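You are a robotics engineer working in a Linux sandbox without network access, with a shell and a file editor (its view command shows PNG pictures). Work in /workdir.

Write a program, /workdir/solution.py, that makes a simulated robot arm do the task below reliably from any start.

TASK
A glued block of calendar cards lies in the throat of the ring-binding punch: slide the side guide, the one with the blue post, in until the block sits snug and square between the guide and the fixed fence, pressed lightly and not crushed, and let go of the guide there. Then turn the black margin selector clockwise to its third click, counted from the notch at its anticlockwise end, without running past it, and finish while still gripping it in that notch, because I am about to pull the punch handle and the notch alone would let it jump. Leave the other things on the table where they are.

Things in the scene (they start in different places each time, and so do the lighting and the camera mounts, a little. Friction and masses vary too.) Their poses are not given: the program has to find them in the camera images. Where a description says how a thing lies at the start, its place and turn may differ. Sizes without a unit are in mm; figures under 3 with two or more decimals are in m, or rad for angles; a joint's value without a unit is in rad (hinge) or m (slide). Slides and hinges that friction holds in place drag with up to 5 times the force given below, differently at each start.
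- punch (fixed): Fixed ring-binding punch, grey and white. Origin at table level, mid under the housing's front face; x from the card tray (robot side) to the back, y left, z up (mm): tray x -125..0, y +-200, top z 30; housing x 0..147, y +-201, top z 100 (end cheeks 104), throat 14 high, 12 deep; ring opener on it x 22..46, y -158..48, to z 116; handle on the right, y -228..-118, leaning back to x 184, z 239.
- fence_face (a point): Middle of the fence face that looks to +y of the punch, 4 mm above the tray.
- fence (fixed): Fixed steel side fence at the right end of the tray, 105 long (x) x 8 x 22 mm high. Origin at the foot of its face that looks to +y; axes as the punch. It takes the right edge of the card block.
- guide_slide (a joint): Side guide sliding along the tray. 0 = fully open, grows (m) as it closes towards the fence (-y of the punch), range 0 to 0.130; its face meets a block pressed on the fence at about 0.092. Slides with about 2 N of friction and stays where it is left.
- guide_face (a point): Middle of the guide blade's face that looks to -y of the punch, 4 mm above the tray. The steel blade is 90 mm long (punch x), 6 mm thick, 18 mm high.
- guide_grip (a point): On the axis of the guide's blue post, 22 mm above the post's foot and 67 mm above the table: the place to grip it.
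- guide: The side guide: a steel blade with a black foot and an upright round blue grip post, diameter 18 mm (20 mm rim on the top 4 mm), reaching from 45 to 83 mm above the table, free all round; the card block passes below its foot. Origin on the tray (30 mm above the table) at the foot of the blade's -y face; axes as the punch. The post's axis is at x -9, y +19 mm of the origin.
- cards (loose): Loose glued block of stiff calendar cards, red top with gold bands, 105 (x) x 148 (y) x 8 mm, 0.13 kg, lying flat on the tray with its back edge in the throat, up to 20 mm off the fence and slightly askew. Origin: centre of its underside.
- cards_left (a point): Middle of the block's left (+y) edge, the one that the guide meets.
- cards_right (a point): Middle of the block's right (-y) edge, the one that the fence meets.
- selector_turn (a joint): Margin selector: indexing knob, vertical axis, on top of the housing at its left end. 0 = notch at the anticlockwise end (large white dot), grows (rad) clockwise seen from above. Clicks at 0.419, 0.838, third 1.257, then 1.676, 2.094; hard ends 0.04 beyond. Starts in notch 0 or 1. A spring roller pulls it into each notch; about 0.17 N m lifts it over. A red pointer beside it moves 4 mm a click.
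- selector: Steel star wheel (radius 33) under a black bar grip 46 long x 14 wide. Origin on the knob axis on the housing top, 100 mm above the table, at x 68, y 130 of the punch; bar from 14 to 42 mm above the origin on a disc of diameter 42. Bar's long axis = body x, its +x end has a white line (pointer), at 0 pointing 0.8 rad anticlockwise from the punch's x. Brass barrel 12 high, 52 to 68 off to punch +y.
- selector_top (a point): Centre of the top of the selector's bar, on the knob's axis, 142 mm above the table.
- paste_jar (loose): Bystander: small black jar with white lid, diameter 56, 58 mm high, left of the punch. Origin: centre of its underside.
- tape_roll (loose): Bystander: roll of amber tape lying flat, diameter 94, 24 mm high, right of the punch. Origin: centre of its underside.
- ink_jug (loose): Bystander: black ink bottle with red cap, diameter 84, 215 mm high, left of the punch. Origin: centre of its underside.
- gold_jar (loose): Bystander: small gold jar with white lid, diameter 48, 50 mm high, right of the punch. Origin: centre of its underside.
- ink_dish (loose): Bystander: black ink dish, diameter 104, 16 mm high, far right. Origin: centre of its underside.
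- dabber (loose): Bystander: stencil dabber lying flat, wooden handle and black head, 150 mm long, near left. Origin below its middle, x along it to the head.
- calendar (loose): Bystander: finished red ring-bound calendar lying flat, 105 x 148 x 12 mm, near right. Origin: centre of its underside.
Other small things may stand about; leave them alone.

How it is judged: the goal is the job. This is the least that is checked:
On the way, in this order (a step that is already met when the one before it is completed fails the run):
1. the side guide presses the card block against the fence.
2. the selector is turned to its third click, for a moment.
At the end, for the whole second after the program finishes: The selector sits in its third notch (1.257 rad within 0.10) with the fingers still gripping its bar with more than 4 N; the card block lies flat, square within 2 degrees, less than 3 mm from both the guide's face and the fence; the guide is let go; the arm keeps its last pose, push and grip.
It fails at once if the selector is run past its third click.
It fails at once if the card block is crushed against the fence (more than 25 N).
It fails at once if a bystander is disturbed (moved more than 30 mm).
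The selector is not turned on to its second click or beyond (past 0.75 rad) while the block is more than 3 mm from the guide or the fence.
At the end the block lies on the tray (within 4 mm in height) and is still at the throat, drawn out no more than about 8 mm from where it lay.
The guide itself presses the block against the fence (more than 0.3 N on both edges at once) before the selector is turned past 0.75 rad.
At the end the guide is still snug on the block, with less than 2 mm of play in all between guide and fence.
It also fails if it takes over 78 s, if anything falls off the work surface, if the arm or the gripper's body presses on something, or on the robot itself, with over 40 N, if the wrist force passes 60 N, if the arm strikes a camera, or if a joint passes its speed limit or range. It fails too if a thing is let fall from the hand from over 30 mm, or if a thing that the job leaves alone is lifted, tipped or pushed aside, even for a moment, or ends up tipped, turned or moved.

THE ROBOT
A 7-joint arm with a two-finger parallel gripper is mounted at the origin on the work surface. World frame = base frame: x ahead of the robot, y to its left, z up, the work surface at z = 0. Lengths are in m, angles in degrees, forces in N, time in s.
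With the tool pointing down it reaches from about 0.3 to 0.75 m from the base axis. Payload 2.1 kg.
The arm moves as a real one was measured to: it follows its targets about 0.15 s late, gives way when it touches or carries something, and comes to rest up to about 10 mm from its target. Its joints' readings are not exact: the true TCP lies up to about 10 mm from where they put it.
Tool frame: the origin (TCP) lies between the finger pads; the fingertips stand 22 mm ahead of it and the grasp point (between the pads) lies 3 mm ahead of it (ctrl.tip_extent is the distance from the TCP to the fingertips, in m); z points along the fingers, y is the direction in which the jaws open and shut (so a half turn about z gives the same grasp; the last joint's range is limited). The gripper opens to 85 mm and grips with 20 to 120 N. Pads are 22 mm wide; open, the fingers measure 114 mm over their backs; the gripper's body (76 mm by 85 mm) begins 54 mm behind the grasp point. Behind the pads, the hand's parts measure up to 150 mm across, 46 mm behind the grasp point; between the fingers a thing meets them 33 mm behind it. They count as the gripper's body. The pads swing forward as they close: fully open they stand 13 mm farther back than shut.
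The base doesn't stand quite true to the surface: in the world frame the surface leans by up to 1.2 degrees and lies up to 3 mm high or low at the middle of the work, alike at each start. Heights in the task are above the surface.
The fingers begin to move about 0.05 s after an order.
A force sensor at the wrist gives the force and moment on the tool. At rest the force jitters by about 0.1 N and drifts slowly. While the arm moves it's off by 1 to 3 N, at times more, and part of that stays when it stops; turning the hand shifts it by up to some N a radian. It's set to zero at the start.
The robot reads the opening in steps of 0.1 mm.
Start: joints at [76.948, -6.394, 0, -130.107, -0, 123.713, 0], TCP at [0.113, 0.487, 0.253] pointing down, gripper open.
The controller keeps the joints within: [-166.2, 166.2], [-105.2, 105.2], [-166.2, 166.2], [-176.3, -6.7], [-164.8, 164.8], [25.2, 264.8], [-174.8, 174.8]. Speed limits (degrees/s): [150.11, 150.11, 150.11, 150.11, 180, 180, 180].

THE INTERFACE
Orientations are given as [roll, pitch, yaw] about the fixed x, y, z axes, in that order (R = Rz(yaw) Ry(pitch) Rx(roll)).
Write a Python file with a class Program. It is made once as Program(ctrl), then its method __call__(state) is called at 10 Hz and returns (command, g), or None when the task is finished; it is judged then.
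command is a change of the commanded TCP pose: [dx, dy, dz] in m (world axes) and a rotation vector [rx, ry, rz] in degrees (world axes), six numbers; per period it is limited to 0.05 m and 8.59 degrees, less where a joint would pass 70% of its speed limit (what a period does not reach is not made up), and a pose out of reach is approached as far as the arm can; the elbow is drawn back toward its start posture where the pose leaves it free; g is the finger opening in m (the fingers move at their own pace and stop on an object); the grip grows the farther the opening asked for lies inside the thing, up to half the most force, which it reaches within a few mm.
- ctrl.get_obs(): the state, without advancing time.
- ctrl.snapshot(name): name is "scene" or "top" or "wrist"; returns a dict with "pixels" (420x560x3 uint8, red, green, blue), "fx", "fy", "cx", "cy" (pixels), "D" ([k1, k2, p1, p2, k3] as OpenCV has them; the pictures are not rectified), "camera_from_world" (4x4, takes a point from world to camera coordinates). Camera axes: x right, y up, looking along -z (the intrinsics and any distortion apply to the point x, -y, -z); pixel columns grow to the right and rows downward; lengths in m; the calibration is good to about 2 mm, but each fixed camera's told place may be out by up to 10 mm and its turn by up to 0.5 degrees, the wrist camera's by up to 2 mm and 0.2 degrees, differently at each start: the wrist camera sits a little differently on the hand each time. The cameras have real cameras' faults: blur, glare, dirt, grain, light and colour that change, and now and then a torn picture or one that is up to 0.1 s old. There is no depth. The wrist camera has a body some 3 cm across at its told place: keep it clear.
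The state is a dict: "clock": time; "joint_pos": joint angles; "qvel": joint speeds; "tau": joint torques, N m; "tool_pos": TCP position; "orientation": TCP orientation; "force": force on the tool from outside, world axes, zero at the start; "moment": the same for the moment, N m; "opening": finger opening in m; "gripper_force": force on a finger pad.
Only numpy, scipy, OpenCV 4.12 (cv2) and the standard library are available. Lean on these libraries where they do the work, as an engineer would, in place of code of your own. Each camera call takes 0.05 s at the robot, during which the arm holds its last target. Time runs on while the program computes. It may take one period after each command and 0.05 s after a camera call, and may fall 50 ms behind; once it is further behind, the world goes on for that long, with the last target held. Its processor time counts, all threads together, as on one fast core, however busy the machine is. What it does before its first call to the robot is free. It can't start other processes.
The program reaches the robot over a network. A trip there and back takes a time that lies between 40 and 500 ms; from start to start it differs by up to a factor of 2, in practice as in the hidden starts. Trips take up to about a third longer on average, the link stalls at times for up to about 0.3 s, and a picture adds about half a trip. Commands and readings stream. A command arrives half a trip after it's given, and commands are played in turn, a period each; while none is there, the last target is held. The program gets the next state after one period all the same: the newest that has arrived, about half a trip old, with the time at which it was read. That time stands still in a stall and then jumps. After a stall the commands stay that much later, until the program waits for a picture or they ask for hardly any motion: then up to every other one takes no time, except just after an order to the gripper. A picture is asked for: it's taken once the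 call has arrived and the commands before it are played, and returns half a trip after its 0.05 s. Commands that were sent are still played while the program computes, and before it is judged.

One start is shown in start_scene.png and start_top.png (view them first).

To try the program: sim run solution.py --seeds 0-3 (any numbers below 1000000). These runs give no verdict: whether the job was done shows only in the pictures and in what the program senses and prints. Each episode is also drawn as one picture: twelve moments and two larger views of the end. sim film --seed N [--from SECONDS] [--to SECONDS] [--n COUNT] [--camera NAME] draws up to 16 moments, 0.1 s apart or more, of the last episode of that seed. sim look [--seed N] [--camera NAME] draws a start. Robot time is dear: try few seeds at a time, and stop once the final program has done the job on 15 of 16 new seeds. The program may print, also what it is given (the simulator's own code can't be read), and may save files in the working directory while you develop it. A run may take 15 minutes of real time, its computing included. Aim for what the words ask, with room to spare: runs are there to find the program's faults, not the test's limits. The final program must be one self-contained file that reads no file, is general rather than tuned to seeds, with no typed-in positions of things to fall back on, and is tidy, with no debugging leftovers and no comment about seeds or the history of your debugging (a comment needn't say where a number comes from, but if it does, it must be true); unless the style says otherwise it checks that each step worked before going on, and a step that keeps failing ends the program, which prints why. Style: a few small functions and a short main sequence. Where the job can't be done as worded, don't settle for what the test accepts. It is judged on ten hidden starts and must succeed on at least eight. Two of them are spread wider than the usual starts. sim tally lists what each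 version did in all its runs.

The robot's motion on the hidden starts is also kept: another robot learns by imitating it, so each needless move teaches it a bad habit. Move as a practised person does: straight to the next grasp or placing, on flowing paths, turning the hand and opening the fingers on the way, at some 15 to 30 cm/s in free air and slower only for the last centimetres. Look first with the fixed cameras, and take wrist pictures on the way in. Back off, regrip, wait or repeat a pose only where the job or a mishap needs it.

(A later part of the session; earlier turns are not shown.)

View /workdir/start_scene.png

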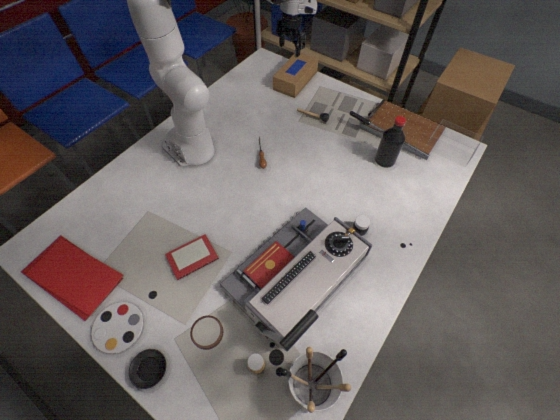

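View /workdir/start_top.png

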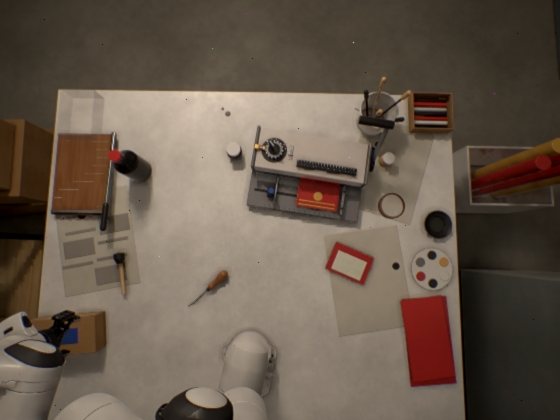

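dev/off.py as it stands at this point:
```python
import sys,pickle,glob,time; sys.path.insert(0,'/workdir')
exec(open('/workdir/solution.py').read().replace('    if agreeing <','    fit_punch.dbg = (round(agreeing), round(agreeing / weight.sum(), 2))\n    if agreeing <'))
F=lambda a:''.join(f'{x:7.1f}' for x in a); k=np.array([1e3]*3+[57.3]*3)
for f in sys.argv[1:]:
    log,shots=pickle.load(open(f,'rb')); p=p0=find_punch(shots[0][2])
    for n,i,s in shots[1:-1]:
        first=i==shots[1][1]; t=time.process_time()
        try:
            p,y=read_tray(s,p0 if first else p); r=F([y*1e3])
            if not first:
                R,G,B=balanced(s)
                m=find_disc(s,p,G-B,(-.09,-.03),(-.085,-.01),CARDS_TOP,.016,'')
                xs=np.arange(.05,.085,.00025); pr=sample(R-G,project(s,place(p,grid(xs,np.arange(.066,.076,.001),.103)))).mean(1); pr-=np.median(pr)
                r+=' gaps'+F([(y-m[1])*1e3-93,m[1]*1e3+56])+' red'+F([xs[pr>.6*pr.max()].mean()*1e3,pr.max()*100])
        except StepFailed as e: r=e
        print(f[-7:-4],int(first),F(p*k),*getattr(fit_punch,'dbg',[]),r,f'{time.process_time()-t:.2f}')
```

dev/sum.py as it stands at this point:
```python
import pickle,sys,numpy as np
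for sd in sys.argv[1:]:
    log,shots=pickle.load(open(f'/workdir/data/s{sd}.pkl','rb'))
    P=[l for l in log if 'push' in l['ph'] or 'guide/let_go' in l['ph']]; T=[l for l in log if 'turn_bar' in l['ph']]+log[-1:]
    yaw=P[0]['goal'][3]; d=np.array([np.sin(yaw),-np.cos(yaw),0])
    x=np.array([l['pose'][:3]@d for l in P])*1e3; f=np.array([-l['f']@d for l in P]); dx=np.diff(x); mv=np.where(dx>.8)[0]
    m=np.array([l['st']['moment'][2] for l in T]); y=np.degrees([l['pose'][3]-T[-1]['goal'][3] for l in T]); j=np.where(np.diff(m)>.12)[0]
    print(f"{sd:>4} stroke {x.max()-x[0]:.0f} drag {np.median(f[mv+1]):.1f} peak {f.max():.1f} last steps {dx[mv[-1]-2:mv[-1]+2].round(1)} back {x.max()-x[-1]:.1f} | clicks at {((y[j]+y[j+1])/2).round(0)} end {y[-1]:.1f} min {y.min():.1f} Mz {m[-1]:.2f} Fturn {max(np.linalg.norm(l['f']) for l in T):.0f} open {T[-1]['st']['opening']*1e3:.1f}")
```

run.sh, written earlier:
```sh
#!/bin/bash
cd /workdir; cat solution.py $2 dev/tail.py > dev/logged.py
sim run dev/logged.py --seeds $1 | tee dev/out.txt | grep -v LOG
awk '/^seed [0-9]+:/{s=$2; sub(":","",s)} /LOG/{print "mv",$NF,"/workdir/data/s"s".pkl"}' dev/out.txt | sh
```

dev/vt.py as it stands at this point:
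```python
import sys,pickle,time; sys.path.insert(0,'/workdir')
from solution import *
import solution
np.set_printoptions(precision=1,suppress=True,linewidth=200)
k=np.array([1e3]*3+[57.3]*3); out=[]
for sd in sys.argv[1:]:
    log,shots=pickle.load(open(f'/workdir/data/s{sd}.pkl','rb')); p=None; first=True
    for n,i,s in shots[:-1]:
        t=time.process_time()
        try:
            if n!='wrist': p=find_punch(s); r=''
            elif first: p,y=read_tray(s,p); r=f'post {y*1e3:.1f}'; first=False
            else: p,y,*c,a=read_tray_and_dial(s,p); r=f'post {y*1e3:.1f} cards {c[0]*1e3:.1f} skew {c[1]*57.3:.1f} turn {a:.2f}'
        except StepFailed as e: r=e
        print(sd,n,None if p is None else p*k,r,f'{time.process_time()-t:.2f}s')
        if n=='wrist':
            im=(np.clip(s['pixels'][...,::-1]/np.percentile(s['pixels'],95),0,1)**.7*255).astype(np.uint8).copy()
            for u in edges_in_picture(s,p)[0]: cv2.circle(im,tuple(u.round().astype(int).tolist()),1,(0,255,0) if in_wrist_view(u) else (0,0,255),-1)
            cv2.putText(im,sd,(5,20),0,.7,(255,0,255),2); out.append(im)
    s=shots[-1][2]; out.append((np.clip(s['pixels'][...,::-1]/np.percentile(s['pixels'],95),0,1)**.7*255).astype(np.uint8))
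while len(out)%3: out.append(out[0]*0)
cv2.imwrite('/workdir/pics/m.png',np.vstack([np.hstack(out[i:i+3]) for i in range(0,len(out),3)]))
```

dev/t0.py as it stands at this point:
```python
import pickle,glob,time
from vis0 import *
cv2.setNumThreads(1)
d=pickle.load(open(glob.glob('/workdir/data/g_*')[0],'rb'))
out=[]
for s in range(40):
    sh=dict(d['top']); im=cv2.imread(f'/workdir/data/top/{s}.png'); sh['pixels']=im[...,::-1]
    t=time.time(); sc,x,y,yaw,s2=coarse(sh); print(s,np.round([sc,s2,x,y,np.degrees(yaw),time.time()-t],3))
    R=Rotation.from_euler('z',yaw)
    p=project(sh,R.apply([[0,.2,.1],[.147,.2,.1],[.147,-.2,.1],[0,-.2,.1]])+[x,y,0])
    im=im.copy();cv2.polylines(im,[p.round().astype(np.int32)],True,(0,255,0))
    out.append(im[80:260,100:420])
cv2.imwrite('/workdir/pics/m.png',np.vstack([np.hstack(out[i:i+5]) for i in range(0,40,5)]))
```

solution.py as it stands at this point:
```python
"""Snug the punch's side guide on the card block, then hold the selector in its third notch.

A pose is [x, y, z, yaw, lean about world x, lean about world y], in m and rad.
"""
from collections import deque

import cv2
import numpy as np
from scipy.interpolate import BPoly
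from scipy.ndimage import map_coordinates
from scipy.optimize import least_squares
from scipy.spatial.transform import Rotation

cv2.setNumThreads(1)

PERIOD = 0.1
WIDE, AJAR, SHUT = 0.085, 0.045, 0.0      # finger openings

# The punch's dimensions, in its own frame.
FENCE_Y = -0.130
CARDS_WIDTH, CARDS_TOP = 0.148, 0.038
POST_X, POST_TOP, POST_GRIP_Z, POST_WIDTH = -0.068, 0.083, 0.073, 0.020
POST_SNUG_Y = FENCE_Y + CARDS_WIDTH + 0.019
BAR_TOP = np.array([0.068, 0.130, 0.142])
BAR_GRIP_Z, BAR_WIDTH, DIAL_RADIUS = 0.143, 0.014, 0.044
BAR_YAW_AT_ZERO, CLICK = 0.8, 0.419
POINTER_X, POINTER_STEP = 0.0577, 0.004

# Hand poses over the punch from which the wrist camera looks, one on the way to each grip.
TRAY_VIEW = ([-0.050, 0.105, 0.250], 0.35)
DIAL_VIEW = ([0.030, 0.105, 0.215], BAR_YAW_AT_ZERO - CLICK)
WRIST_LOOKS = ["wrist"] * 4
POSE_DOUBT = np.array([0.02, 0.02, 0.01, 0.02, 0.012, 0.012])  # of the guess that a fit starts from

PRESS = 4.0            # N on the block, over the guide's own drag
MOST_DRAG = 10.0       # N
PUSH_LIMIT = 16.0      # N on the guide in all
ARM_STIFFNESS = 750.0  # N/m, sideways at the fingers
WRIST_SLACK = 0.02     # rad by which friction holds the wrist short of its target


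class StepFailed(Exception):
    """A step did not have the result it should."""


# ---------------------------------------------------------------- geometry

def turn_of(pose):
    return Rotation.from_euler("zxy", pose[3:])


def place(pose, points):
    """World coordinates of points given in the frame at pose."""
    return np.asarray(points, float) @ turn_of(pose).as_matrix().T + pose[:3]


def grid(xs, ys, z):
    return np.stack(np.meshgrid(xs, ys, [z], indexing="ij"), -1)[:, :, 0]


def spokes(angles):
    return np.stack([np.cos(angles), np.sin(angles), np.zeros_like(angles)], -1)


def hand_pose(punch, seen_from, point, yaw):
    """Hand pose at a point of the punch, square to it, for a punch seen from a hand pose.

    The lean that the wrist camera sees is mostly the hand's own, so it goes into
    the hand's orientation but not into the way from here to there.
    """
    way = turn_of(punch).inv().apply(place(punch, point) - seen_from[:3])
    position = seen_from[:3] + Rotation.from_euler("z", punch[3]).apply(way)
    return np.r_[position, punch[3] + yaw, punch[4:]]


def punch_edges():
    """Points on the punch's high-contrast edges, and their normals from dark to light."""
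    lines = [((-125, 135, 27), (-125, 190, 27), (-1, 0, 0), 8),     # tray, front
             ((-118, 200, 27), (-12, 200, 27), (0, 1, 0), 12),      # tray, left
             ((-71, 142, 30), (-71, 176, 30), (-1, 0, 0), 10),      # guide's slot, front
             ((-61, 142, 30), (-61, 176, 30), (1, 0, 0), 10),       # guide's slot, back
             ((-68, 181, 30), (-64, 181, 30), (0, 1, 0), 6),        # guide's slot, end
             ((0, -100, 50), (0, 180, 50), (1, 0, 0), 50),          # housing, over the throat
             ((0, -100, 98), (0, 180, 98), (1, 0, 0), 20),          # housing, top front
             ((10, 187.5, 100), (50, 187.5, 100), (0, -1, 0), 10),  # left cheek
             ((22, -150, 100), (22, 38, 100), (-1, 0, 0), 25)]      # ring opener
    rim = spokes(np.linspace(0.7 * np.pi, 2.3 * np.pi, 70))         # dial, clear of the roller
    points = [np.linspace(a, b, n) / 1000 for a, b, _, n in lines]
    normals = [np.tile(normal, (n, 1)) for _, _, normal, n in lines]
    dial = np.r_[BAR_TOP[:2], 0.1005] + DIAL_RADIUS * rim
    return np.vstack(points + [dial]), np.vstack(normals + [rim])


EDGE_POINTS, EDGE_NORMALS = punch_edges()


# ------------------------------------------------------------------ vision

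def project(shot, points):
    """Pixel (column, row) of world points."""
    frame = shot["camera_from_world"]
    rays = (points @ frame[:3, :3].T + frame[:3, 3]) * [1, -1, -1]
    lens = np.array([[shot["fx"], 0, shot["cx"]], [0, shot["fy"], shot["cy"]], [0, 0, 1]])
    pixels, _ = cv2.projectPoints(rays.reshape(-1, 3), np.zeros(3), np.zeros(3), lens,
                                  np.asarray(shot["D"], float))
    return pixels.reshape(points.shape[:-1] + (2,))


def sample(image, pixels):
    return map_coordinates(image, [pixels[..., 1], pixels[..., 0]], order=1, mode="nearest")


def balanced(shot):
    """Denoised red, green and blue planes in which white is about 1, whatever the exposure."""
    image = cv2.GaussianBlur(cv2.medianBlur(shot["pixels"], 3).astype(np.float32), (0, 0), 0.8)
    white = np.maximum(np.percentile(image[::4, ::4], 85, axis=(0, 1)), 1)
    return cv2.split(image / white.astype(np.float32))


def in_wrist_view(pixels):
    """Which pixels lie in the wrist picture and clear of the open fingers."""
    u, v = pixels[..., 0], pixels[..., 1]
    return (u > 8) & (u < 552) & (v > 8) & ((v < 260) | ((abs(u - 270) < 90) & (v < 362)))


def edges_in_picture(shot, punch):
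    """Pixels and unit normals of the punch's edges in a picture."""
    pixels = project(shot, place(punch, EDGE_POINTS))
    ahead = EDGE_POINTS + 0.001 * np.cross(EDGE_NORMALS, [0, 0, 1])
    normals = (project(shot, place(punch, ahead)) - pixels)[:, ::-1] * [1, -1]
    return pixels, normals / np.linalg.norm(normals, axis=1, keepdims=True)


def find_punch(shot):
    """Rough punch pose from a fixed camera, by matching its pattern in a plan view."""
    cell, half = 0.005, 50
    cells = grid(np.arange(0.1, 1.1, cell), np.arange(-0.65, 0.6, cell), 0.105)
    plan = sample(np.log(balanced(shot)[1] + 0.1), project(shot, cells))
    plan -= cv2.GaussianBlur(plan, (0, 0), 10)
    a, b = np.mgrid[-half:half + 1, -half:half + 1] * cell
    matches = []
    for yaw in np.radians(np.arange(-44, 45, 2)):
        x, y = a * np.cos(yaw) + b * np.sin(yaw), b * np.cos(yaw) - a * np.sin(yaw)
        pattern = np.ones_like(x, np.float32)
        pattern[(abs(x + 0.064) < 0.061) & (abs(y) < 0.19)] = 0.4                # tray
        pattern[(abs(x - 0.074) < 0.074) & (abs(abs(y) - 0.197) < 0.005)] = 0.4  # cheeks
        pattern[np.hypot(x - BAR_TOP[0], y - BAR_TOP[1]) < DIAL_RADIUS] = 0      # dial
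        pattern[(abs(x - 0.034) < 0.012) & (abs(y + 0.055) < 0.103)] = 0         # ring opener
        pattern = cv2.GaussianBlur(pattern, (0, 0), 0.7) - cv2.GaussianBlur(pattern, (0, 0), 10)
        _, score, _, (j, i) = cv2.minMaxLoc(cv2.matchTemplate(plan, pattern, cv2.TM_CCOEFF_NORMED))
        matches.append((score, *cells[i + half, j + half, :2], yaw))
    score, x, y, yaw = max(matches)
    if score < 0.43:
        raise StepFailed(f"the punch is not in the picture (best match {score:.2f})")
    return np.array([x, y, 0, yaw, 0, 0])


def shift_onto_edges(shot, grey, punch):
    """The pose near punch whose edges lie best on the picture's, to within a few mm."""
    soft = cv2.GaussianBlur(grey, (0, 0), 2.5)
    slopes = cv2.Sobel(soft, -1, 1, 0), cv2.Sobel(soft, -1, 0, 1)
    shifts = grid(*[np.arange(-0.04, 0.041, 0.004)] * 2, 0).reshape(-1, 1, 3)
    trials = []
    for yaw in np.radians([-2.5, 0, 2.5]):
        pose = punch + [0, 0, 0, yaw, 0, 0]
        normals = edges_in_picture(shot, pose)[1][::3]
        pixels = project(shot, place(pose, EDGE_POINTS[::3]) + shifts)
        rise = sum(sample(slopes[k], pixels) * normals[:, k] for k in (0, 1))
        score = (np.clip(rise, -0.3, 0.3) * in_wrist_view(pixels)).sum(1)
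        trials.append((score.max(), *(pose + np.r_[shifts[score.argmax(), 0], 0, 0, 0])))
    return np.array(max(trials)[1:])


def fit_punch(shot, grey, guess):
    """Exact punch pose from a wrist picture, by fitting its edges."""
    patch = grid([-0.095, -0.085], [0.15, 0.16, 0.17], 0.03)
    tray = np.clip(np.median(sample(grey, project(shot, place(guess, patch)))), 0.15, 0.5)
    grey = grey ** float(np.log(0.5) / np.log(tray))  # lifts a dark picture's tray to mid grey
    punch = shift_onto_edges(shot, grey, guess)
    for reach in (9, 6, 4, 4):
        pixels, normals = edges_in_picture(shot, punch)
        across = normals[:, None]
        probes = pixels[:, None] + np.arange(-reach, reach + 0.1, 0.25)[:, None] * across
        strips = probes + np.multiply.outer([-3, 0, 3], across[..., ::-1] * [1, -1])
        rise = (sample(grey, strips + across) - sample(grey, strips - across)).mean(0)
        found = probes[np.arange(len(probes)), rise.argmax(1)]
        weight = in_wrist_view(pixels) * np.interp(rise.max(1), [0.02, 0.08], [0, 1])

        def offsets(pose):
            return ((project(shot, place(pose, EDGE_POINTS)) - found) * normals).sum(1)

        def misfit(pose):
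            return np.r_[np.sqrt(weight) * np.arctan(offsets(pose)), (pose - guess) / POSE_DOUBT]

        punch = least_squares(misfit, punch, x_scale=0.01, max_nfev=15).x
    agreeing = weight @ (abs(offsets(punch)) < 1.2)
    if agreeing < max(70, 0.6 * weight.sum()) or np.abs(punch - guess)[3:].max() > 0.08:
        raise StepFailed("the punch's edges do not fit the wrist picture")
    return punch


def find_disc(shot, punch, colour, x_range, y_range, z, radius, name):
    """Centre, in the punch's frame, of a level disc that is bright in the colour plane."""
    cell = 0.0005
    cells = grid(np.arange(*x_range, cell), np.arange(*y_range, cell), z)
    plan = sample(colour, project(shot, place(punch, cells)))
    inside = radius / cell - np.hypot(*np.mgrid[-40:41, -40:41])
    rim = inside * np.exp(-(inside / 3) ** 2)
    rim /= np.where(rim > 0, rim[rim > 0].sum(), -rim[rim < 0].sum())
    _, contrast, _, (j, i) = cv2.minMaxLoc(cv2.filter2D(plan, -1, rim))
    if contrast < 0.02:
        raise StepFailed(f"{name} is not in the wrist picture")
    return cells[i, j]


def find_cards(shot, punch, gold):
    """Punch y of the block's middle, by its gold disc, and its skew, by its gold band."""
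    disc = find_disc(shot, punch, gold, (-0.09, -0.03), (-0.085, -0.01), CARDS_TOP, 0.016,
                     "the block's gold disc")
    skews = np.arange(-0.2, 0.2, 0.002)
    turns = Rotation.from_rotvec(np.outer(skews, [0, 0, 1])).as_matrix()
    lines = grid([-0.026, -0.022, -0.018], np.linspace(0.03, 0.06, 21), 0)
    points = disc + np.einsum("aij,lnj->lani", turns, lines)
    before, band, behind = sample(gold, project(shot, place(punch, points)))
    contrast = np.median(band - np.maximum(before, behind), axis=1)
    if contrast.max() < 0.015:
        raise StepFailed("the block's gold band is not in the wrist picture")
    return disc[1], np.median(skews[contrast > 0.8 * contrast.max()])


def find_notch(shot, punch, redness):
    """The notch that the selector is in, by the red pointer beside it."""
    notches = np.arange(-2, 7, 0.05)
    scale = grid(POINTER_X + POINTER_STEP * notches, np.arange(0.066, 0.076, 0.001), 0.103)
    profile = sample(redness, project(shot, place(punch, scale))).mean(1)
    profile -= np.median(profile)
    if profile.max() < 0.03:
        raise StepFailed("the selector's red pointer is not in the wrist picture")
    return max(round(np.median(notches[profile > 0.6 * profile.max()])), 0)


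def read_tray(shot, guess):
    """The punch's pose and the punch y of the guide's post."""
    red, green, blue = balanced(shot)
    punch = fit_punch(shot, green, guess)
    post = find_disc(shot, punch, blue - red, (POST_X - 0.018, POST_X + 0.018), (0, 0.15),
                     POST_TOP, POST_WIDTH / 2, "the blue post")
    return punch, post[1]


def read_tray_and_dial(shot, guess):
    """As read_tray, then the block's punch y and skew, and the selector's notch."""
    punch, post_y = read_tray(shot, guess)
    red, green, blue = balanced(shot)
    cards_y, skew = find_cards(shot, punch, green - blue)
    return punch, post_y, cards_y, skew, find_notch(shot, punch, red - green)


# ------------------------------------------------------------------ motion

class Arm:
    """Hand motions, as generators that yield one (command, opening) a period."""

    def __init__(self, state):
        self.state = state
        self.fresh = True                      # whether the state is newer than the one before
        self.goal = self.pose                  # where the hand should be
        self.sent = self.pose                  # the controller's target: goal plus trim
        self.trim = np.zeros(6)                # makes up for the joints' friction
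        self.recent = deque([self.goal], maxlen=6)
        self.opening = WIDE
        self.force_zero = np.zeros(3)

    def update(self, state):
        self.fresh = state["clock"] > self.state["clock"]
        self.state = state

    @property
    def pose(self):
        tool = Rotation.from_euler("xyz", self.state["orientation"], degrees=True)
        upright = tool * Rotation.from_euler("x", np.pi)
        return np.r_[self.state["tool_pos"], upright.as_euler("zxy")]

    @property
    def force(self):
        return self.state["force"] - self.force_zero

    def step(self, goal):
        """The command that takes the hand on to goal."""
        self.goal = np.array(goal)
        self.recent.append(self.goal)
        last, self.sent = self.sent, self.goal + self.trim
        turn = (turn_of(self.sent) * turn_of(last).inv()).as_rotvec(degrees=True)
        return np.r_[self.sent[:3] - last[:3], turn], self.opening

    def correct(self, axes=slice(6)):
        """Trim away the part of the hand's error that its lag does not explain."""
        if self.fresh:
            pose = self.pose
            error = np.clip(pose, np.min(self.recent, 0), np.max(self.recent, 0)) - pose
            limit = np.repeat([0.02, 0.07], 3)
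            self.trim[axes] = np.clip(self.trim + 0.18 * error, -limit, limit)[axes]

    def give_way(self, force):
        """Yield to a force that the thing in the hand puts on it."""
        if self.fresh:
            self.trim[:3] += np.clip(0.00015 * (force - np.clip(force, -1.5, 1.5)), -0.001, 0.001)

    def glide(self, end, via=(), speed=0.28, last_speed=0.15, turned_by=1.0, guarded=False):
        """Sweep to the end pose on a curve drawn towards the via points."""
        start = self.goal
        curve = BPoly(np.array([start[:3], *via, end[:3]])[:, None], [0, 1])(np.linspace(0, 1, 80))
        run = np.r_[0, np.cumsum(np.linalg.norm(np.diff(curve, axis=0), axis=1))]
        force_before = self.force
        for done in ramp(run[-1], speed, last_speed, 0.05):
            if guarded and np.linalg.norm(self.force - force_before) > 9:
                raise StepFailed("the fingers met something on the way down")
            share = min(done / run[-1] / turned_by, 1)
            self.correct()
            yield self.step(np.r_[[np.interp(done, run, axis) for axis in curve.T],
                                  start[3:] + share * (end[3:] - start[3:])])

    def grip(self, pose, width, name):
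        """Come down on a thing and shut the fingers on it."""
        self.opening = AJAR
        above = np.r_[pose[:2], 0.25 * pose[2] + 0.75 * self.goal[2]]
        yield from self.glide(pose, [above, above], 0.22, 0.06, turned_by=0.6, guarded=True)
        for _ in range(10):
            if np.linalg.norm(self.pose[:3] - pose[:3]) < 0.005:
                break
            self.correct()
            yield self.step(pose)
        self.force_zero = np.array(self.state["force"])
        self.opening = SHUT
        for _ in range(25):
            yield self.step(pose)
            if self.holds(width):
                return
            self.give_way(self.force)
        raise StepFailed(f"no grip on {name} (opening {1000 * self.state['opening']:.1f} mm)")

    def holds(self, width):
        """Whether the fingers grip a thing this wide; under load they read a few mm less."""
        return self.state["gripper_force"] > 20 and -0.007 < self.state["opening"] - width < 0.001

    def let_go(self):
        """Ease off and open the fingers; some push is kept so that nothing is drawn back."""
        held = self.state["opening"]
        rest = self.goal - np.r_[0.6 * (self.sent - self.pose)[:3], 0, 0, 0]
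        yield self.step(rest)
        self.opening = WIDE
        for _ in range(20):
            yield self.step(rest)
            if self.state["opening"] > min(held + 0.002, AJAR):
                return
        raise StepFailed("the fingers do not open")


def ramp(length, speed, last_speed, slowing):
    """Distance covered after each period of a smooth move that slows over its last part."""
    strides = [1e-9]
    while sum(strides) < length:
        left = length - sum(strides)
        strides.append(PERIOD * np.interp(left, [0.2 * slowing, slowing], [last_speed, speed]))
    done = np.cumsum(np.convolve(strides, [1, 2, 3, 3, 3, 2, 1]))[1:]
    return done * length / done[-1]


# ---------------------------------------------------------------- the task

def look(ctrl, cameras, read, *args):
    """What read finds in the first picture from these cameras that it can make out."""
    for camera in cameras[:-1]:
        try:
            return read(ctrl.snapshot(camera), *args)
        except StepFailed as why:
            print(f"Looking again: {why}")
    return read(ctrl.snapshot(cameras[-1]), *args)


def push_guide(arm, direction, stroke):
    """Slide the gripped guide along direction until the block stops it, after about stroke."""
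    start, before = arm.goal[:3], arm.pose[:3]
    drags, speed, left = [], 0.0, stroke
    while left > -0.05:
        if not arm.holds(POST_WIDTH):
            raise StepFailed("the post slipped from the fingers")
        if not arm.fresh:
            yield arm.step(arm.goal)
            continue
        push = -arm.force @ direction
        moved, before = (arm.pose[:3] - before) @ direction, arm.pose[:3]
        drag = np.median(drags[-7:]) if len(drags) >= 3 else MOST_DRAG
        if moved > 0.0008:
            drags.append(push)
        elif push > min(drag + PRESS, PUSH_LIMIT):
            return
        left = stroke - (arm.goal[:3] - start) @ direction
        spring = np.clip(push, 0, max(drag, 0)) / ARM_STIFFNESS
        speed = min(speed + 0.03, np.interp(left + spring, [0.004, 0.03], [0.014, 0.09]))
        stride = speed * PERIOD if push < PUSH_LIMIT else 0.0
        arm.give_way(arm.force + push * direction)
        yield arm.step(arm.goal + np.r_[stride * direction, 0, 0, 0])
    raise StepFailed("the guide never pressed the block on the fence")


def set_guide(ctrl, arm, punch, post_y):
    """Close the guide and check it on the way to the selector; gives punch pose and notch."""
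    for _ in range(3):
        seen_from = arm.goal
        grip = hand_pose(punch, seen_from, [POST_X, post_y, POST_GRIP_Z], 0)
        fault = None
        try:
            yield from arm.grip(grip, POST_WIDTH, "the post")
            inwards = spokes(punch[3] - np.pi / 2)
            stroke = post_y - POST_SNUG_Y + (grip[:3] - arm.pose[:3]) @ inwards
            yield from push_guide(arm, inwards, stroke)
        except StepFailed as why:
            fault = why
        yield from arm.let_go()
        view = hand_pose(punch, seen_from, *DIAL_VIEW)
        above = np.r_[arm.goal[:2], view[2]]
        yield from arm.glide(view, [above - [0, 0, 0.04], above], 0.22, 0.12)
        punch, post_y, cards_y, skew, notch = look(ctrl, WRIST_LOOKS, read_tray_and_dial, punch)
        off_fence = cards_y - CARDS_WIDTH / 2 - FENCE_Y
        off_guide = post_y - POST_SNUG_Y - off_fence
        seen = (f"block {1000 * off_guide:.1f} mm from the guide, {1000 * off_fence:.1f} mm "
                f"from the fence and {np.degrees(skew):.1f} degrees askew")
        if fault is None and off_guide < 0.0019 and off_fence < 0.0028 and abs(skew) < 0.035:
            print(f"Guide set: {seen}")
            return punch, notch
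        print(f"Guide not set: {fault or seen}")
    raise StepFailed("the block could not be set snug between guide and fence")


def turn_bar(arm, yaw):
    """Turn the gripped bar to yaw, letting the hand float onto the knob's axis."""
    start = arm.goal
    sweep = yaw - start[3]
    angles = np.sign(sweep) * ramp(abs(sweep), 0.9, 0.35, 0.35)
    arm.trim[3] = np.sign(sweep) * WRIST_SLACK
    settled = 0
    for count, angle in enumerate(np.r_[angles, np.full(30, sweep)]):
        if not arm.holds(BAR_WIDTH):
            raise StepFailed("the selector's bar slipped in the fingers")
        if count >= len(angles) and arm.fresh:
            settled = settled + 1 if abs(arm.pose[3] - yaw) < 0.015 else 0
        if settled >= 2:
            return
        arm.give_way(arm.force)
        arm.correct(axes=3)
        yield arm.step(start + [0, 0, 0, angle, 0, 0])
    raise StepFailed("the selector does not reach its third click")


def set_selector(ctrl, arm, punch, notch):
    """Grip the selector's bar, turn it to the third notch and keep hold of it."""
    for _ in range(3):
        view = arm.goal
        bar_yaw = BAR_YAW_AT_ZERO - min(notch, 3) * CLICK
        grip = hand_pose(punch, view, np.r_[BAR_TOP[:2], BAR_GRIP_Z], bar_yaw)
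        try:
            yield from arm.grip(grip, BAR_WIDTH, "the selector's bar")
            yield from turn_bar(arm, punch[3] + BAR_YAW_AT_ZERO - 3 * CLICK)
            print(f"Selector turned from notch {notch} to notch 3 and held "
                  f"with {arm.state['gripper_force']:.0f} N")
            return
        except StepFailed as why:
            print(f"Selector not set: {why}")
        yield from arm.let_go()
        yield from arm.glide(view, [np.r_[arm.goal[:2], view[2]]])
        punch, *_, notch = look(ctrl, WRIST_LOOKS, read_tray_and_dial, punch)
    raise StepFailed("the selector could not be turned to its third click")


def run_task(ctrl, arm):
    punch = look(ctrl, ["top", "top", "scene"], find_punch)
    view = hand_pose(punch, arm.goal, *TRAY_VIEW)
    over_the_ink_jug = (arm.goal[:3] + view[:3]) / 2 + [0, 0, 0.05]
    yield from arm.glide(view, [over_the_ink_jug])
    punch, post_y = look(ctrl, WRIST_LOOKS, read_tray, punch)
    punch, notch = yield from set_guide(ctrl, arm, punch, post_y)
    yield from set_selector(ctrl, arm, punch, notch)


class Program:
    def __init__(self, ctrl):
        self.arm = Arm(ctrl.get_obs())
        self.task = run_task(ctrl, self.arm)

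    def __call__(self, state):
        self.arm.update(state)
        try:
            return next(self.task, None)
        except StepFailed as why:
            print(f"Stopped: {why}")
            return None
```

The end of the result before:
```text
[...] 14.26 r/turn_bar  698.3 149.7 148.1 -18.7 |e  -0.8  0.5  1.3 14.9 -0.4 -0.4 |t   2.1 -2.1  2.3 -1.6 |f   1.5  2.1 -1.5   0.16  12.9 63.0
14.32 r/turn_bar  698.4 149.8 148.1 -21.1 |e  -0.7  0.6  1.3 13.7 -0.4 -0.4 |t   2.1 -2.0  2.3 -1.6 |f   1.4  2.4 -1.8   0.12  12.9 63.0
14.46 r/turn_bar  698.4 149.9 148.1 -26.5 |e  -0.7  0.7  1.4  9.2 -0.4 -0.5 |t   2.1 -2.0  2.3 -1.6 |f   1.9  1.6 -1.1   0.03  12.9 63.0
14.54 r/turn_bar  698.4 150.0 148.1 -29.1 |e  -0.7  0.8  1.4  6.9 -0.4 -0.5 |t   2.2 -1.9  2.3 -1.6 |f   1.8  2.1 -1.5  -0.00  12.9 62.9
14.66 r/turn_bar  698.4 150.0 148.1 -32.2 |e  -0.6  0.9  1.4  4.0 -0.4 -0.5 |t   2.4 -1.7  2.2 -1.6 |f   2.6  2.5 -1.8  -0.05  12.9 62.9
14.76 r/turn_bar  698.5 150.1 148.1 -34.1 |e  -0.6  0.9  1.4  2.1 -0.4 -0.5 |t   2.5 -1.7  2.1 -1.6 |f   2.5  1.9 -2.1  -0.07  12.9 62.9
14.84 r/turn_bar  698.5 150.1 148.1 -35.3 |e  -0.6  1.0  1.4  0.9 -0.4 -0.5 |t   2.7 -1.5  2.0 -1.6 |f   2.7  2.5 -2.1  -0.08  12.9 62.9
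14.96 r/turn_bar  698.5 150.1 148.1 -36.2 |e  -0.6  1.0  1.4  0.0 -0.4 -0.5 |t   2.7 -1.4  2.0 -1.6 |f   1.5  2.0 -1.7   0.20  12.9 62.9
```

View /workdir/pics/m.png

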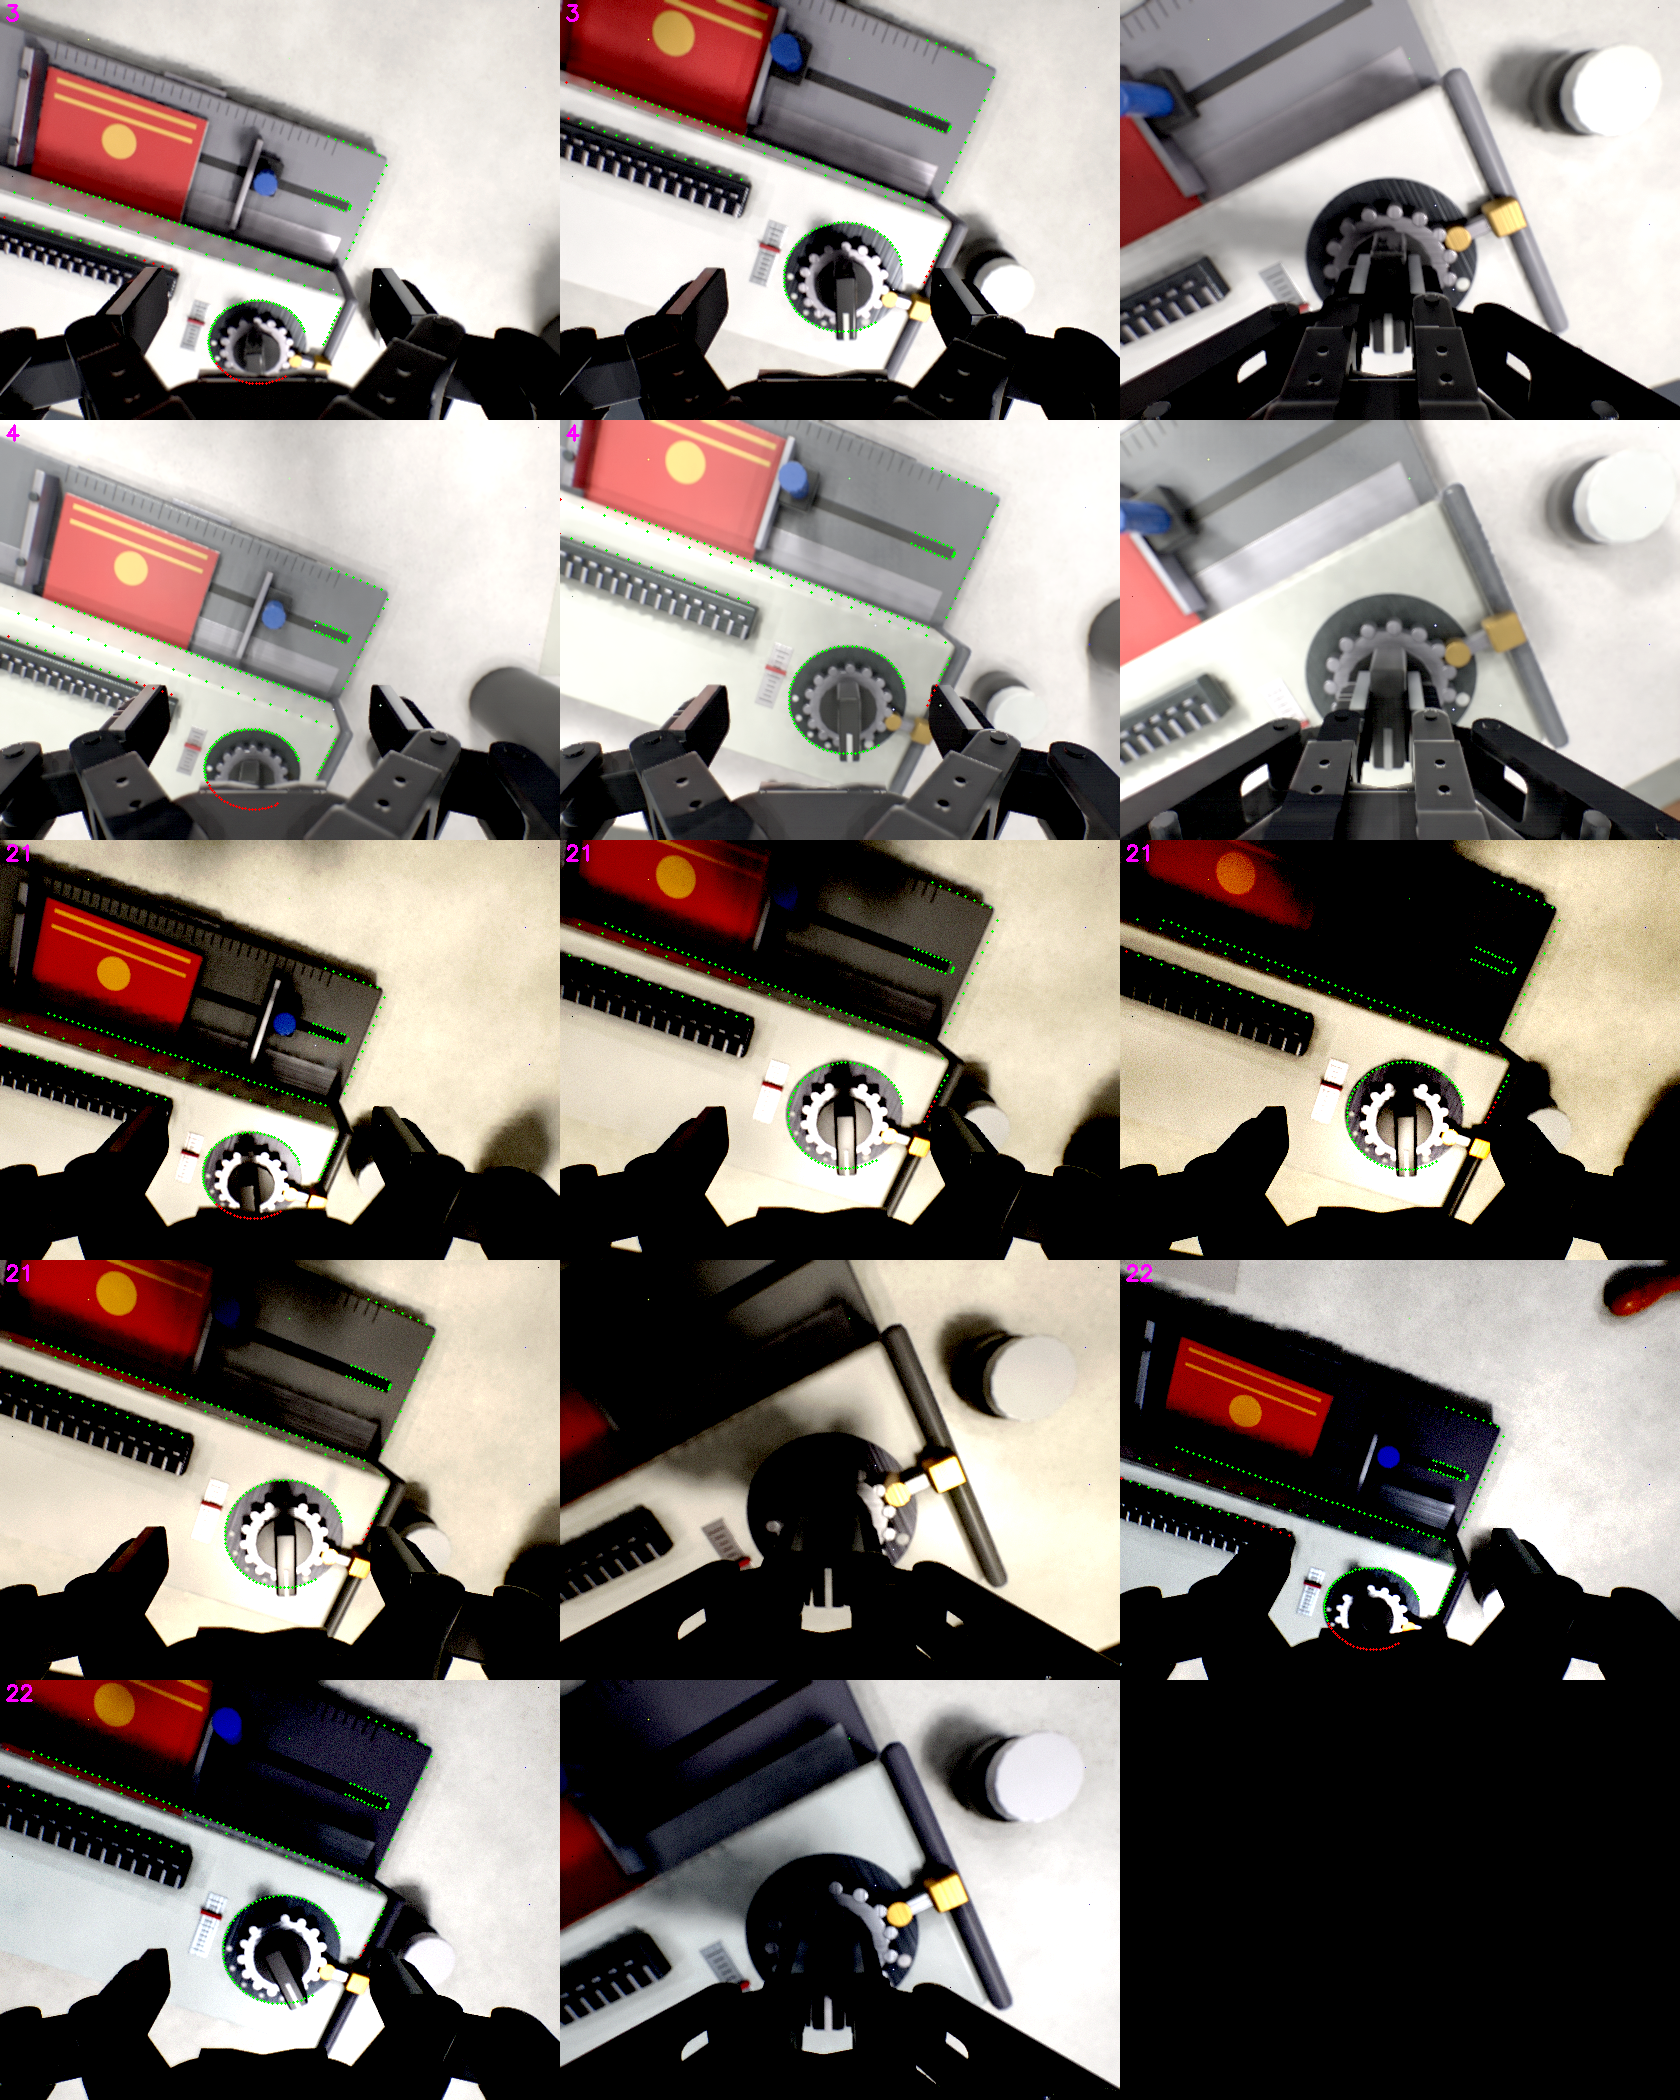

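```bash
cd /workdir; mkdir -p data/old2; cp data/s{3,4,21,22}.pkl data/old2; python3 - <<'E'
s=open('solution.py').read()
def rep(a,b):
    global s
    assert s.count(a)==1,a
    s=s.replace(a,b)
def between(a,b,new):
    global s
    i=s.index(a); j=s.index(b,i); s=s[:i]+new+s[j:]
rep('''    image = cv2.GaussianBlur(cv2.medianBlur(shot["pixels"], 3).astype(np.float32), (0, 0), 0.8)
''','''    median = cv2.medianBlur(shot["pixels"], 3).astype(np.float32)
    image = cv2.GaussianBlur(np.clip(shot["pixels"], median - 3, median + 3), (0, 0), 1.0)
''')
rep('''def find_cards(''','''def find_post(shot, punch, blueness):
    """Punch y of the guide's post."""
    return find_disc(shot, punch, blueness, (POST_X - 0.018, POST_X + 0.018), (0, 0.15),
                     POST_TOP, POST_WIDTH / 2, "the blue post")[1]


def find_cards(''')
between('def read_tray(','# ------------------------------------------------------------------ motion','''def read_tray(shot, guess):
    """The punch's pose and the punch y of the guide's post."""
    red, green, blue = balanced(shot)
    punch = fit_punch(shot, green, guess)
    return punch, find_post(shot, punch, blue - red)


def read_dial(shot, guess):
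    """The punch's pose, the notch, and (post y, block y, skew) unless the tray is too dark."""
    red, green, blue = balanced(shot)
    punch = fit_punch(shot, green, guess)
    try:
        tray = find_post(shot, punch, blue - red), *find_cards(shot, punch, green - blue)
    except StepFailed:
        tray = None
    return punch, find_notch(shot, punch, red - green), tray


''')
between('def set_guide','def turn_bar','''def judge_guide(tray, felt_y):
    """Whether the block is snug, and the evidence: by sight, or else by the guide's travel."""
    if tray is None:
        short = felt_y - POST_SNUG_Y
        return -0.01 < short < 0.002, f"block not visible, guide felt {1000 * short:.1f} mm short"
    post_y, cards_y, skew = tray
    off_fence = cards_y - CARDS_WIDTH / 2 - FENCE_Y
    off_guide = post_y - POST_SNUG_Y - off_fence
    return (off_guide < 0.0019 and off_fence < 0.0024 and abs(skew) < np.radians(2),
            f"block {1000 * off_guide:.1f} mm from the guide, {1000 * off_fence:.1f} mm "
            f"from the fence and {np.degrees(skew):.1f} degrees askew")


def set_guide(ctrl, arm, punch, post_y):
    """Close the guide and check it on the way to the selector; gives punch pose and notch."""
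    for _ in range(3):
        grip = hand_pose(punch, arm.goal, [POST_X, post_y, POST_GRIP_Z], 0)
        view = hand_pose(punch, arm.goal, *DIAL_VIEW)
        inwards = spokes(punch[3] - np.pi / 2)
        fault = None
        try:
            yield from arm.grip(grip, POST_WIDTH, "the post")
            yield from push_guide(arm, inwards, post_y - POST_SNUG_Y)
        except StepFailed as why:
            fault = why
        felt_y = post_y - (arm.pose - grip)[:3] @ inwards
        yield from arm.let_go()
        above = np.r_[arm.goal[:2], view[2]]
        yield from arm.glide(view, [above - [0, 0, 0.04], above], 0.22, 0.12)
        punch, notch, tray = look(ctrl, WRIST_LOOKS, read_dial, punch)
        snug, evidence = judge_guide(tray, felt_y)
        if snug and fault is None:
            print(f"Guide set: {evidence}")
            return punch, notch
        print(f"Guide not set: {fault or evidence}")
        post_y = felt_y if tray is None else tray[0]
    raise StepFailed("the block could not be set snug between guide and fence")


''')
between('    angles = np.sign','    raise StepFailed("the selector does not','''    arm.trim[3] = np.sign(sweep) * WRIST_SLACK
    angles = np.sign(sweep) * ramp(abs(sweep), 0.9, 0.35, 0.35)
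    for count, angle in enumerate(np.r_[angles, np.full(30, sweep)]):
        if not arm.holds(BAR_WIDTH):
            raise StepFailed("the selector's bar slipped in the fingers")
        if count > len(angles):
            if abs(arm.pose[3] - yaw) < 0.015:
                return
            arm.correct(axes=3)
        arm.give_way(arm.force)
        yield arm.step(start + [0, 0, 0, angle, 0, 0])
''')
rep("punch, *_, notch = look(ctrl, WRIST_LOOKS, read_tray_and_dial, punch)","punch, notch, _ = look(ctrl, WRIST_LOOKS, read_dial, punch)")
rep("WRIST_SLACK = 0.02 ","WRIST_SLACK = 0.015")
rep('["wrist"] * 4','["wrist"] * 6')
rep("max(70, 0.6 *","max(65, 0.55 *")
open('solution.py','w').write(s)
v=open('dev/vt.py').read()
i=v.index("else: p,y,*c"); j=v.index("\n",i)
open('dev/vt.py','w').write(v[:i]+"else: p,*r=read_dial(s,p)"+v[j:])
E
python3 dev/off.py data/old/s*.pkl data/old2/*.pkl; python3 - <<'E'
import pickle,glob
exec(open('solution.py').read().replace("    if score < 0.43","    print(round(score,2),end=' ')\n    if score < 0.43"))
d=pickle.load(open(glob.glob('data/g_*')[0],'rb'))
for n in('top','scene'):
    try: print(find_punch(d[n]))
    except StepFailed as e: print(e)
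for s in range(40): find_punch(dict(d['top'],pixels=cv2.imread(f'data/top/{s}.png')[...,::-1].copy()))
E
dev/run.sh 18,20,33,38; python3 dev/sum.py 18 20 33 38; python3 dev/off.py data/s{18,20,33,38}.pkl
```

```text
/s0 1   620.5  -39.2    6.5   -3.7   -1.1   -0.7 142 0.91   107.0 0.12
/s0 0   620.9  -41.3    8.1   -3.6   -1.5   -1.6 183 0.88    37.0 gaps   -0.0    0.0 red   57.6   34.9 0.11
/s1 1   573.4  -42.7    3.7    8.7   -0.8    0.4 78 0.63   114.5 0.10
/s1 0   572.1  -46.0    7.8    7.9   -2.0   -1.4 164 0.8    36.5 gaps   -1.5    1.0 red   61.6   33.9 0.11
s12 1   536.9  -28.0    5.0    9.4   -1.0   -0.3 139 0.89    83.5 0.10
s12 0   536.9  -30.4    6.4    9.5   -1.4   -1.5 189 0.95    36.5 gaps   -0.0   -0.5 red   57.6   65.3 0.11
/s2 1   647.7 -125.0    4.1    7.2   -1.0   -0.5 132 0.85    99.5 0.11
/s2 0   648.2 -127.4    8.2    7.4   -1.5   -1.6 184 0.89    37.5 gaps    0.5    0.0 red   61.8   39.4 0.10
/s2 0   648.1 -127.0    8.6    7.3   -1.6   -1.7 172 0.84    37.0 gaps   -0.5    0.5 red   62.0   39.6 0.09
s21 1   593.3  -48.0    5.6   -4.0   -0.9   -1.6 105 0.79   115.0 0.09
s21 1   592.1  -48.8    7.2   -4.3   -1.4   -1.4 101 0.89   114.5 0.09
s21 1   595.6  -48.0    7.4   -3.0   -0.4   -1.7 91 0.6   116.5 0.11
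s21 0   590.2  -50.4    5.9   -4.4   -1.2   -1.8 142 0.78    37.0 gaps    0.5   -0.5 red   61.6   34.1 0.10
s21 0   590.5  -50.6    7.3   -4.5   -1.4   -1.9 145 0.79    37.0 gaps   -0.5    0.5 red   61.6   37.4 0.10
/s3 1   637.6 -117.3    2.8    2.8   -0.9    0.3 104 0.82    91.5 0.10
/s3 1   637.5 -117.6    3.8    2.9   -0.8    0.1 112 0.81    91.5 0.10
/s3 0   637.8 -120.7    9.3    2.8   -1.6   -1.6 166 0.8    37.5 gaps    0.5    0.0 red   61.8   43.8 0.12
/s4 1   615.4   30.3    2.8  -10.1   -0.8   -0.3 137 0.92    97.0 0.09
/s4 0   614.9   27.0    5.0  -10.0   -1.5   -1.4 194 0.99    36.5 gaps   -0.5    0.0 red   61.8   38.4 0.11
/s5 1   500.9 -125.1    1.5   -9.0   -1.1    0.7 127 0.79   123.0 0.11
/s5 0   500.3 -127.4    4.7   -8.9   -1.7   -1.0 181 0.9    37.0 gaps   -0.5    0.5 red   63.0    8.2 0.11
s21 1   589.7  -46.4    5.4   -5.2   -0.5   -1.6 102 0.63   112.5 0.11
s21 0   590.6  -50.7    7.3   -4.5   -1.5   -1.8 144 0.8    36.5 gaps   -1.0    0.5 red   61.8   45.8 0.10
s21 0   590.6  -50.7    7.3   -4.5   -1.5   -1.8 83 0.57 the blue post is not in the wrist picture 0.12
s21 0   590.1  -51.0    8.1   -4.5   -1.7   -1.7 149 0.79    36.5 gaps   -1.5    1.0 red   61.8   44.3 0.11
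s22 1   568.4 -161.9    3.1    4.6   -0.7   -0.9 101 0.73    98.0 0.12
s22 0   567.5 -166.5    6.8    4.5   -2.1   -1.1 142 0.74    37.0 gaps   -1.0    1.0 red   58.0   51.4 0.11
/s3 1   637.5 -117.7    6.2    2.7   -1.1   -1.2 149 0.83    91.0 0.11
/s3 0   637.8 -119.8    8.4    2.8   -1.4   -1.8 167 0.85    37.0 gaps    0.5   -0.5 red   62.0   43.9 0.12
/s4 1   614.9   29.9    4.8  -10.3   -1.3   -0.6 157 0.9    96.0 0.10
/s4 0   615.0   27.0    5.4  -10.0   -1.6   -1.5 192 0.99    36.5 gaps   -0.5    0.0 red   61.6   37.8 0.11
0.68 [ 0.615      -0.035       0.         -0.06981317  0.          0.        ]
0.48 [ 0.605      -0.03        0.         -0.06981317  0.          0.        ]
0.68 0.71 0.65 0.54 0.66 0.71 0.7 0.54 0.68 0.69 0.68 0.66 0.66 0.66 0.63 0.59 0.61 0.72 0.67 0.6 0.7 0.52 0.57 0.6 0.55 0.57 0.69 0.55 0.56 0.58 0.61 0.65 0.57 0.67 0.63 0.74 0.63 0.66 0.65 0.58 seed 18: ran (16.64 s, 0.06 s of it while the program computed)
  peaks (forces smoothed over 0.04 s; joint_speed as a share of its limit): {'wrist_N': 9.63, 'joint_speed': 0.3}
  printed:
    Guide set: block -1.0 mm from the guide, 0.5 mm from the fence and 0.2 degrees askew
    Selector turned from notch 0 to notch 3 and held with 62 N
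seed 20: ran (16.28 s, 0.12 s of it while the program computed)
  peaks (forces smoothed over 0.04 s; joint_speed as a share of its limit): {'wrist_N': 19.05, 'joint_speed': 0.27}
  printed:
    Guide set: block -2.0 mm from the guide, 0.5 mm from the fence and 0.3 degrees askew
    Selector turned from notch 1 to notch 3 and held with 62 N
seed 33: ran (16.02 s, 0.06 s of it while the program computed)
  peaks (forces smoothed over 0.04 s; joint_speed as a share of its limit): {'wrist_N': 14.1, 'joint_speed': 0.25}
  printed:
    Guide set: block -1.0 mm from the guide, 1.0 mm from the fence and 0.1 degrees askew
    Selector turned from notch 1 to notch 3 and held with 63 N
seed 38: ran (15.11 s, 0.11 s of it while the program computed)
  peaks (forces smoothed over 0.04 s; joint_speed as a share of its limit): {'wrist_N': 11.96, 'joint_speed': 0.28}
  printed:
    Guide set: block -0.5 mm from the guide, -0.5 mm from the fence and 0.6 degrees askew
    Selector turned from notch 1 to notch 3 and held with 63 N
seed 18 drawn, picture: /workdir/pics/film_20_18.png
seed 20 drawn, picture: /workdir/pics/film_20_20.png
seed 33 drawn, picture: /workdir/pics/film_20_33.png
seed 38 drawn, picture: /workdir/pics/film_20_38.png
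4 run
  18 stroke 88 drag 4.4 peak 9.8 last steps [1.7 1.5 1.3 0.6] back 0.0 | clicks at [72. 50. 23.] end 0.5 min 0.5 Mz -0.11 Fturn 7 open 12.7
  20 stroke 88 drag 10.4 peak 18.5 last steps [ 1.4  1.4  1.2 -0. ] back 0.1 | clicks at [23.] end 0.6 min 0.6 Mz -0.06 Fturn 11 open 12.9
  33 stroke 62 drag 7.4 peak 14.1 last steps [1.2 1.6 1.4 0.4] back 0.4 | clicks at [48. 25.  1.] end 0.4 min 0.4 Mz 0.08 Fturn 7 open 12.7
  38 stroke 62 drag 4.7 peak 11.5 last steps [1.6 1.4 1.4 0. ] back 0.3 | clicks at [26.] end 0.8 min 0.8 Mz -0.13 Fturn 9 open 12.9
s18 1   633.5  -53.7    8.6  -10.3   -1.5   -0.9 172 0.96   122.5 0.12
s18 0   633.6  -55.6    9.2  -10.2   -1.8   -1.4 183 0.95    36.5 gaps   -1.0    0.5 red   57.6   25.1 0.12
s20 1   493.0  -62.8    6.5  -11.2   -1.6   -0.0 130 0.73   121.0 0.12
s20 0   492.7  -66.1    6.3  -10.9   -2.2   -0.8 169 0.83    35.5 gaps   -2.0    0.5 red   61.5   54.5 0.13
s33 1   620.1 -140.3    8.9   -6.0   -1.8   -0.6 167 0.9    97.0 0.10
s33 0   621.2 -141.8    8.6   -5.8   -1.9   -1.1 184 0.91    37.0 gaps   -1.0    1.0 red   61.5   47.7 0.11
s38 1   484.8  135.5    2.0    8.3   -0.7   -1.0 143 0.8    97.5 0.10
s38 0   483.6  132.5    3.8    8.3   -1.1   -1.5 153 0.78    36.0 gaps   -0.5   -0.5 red   62.0   36.4 0.11
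```

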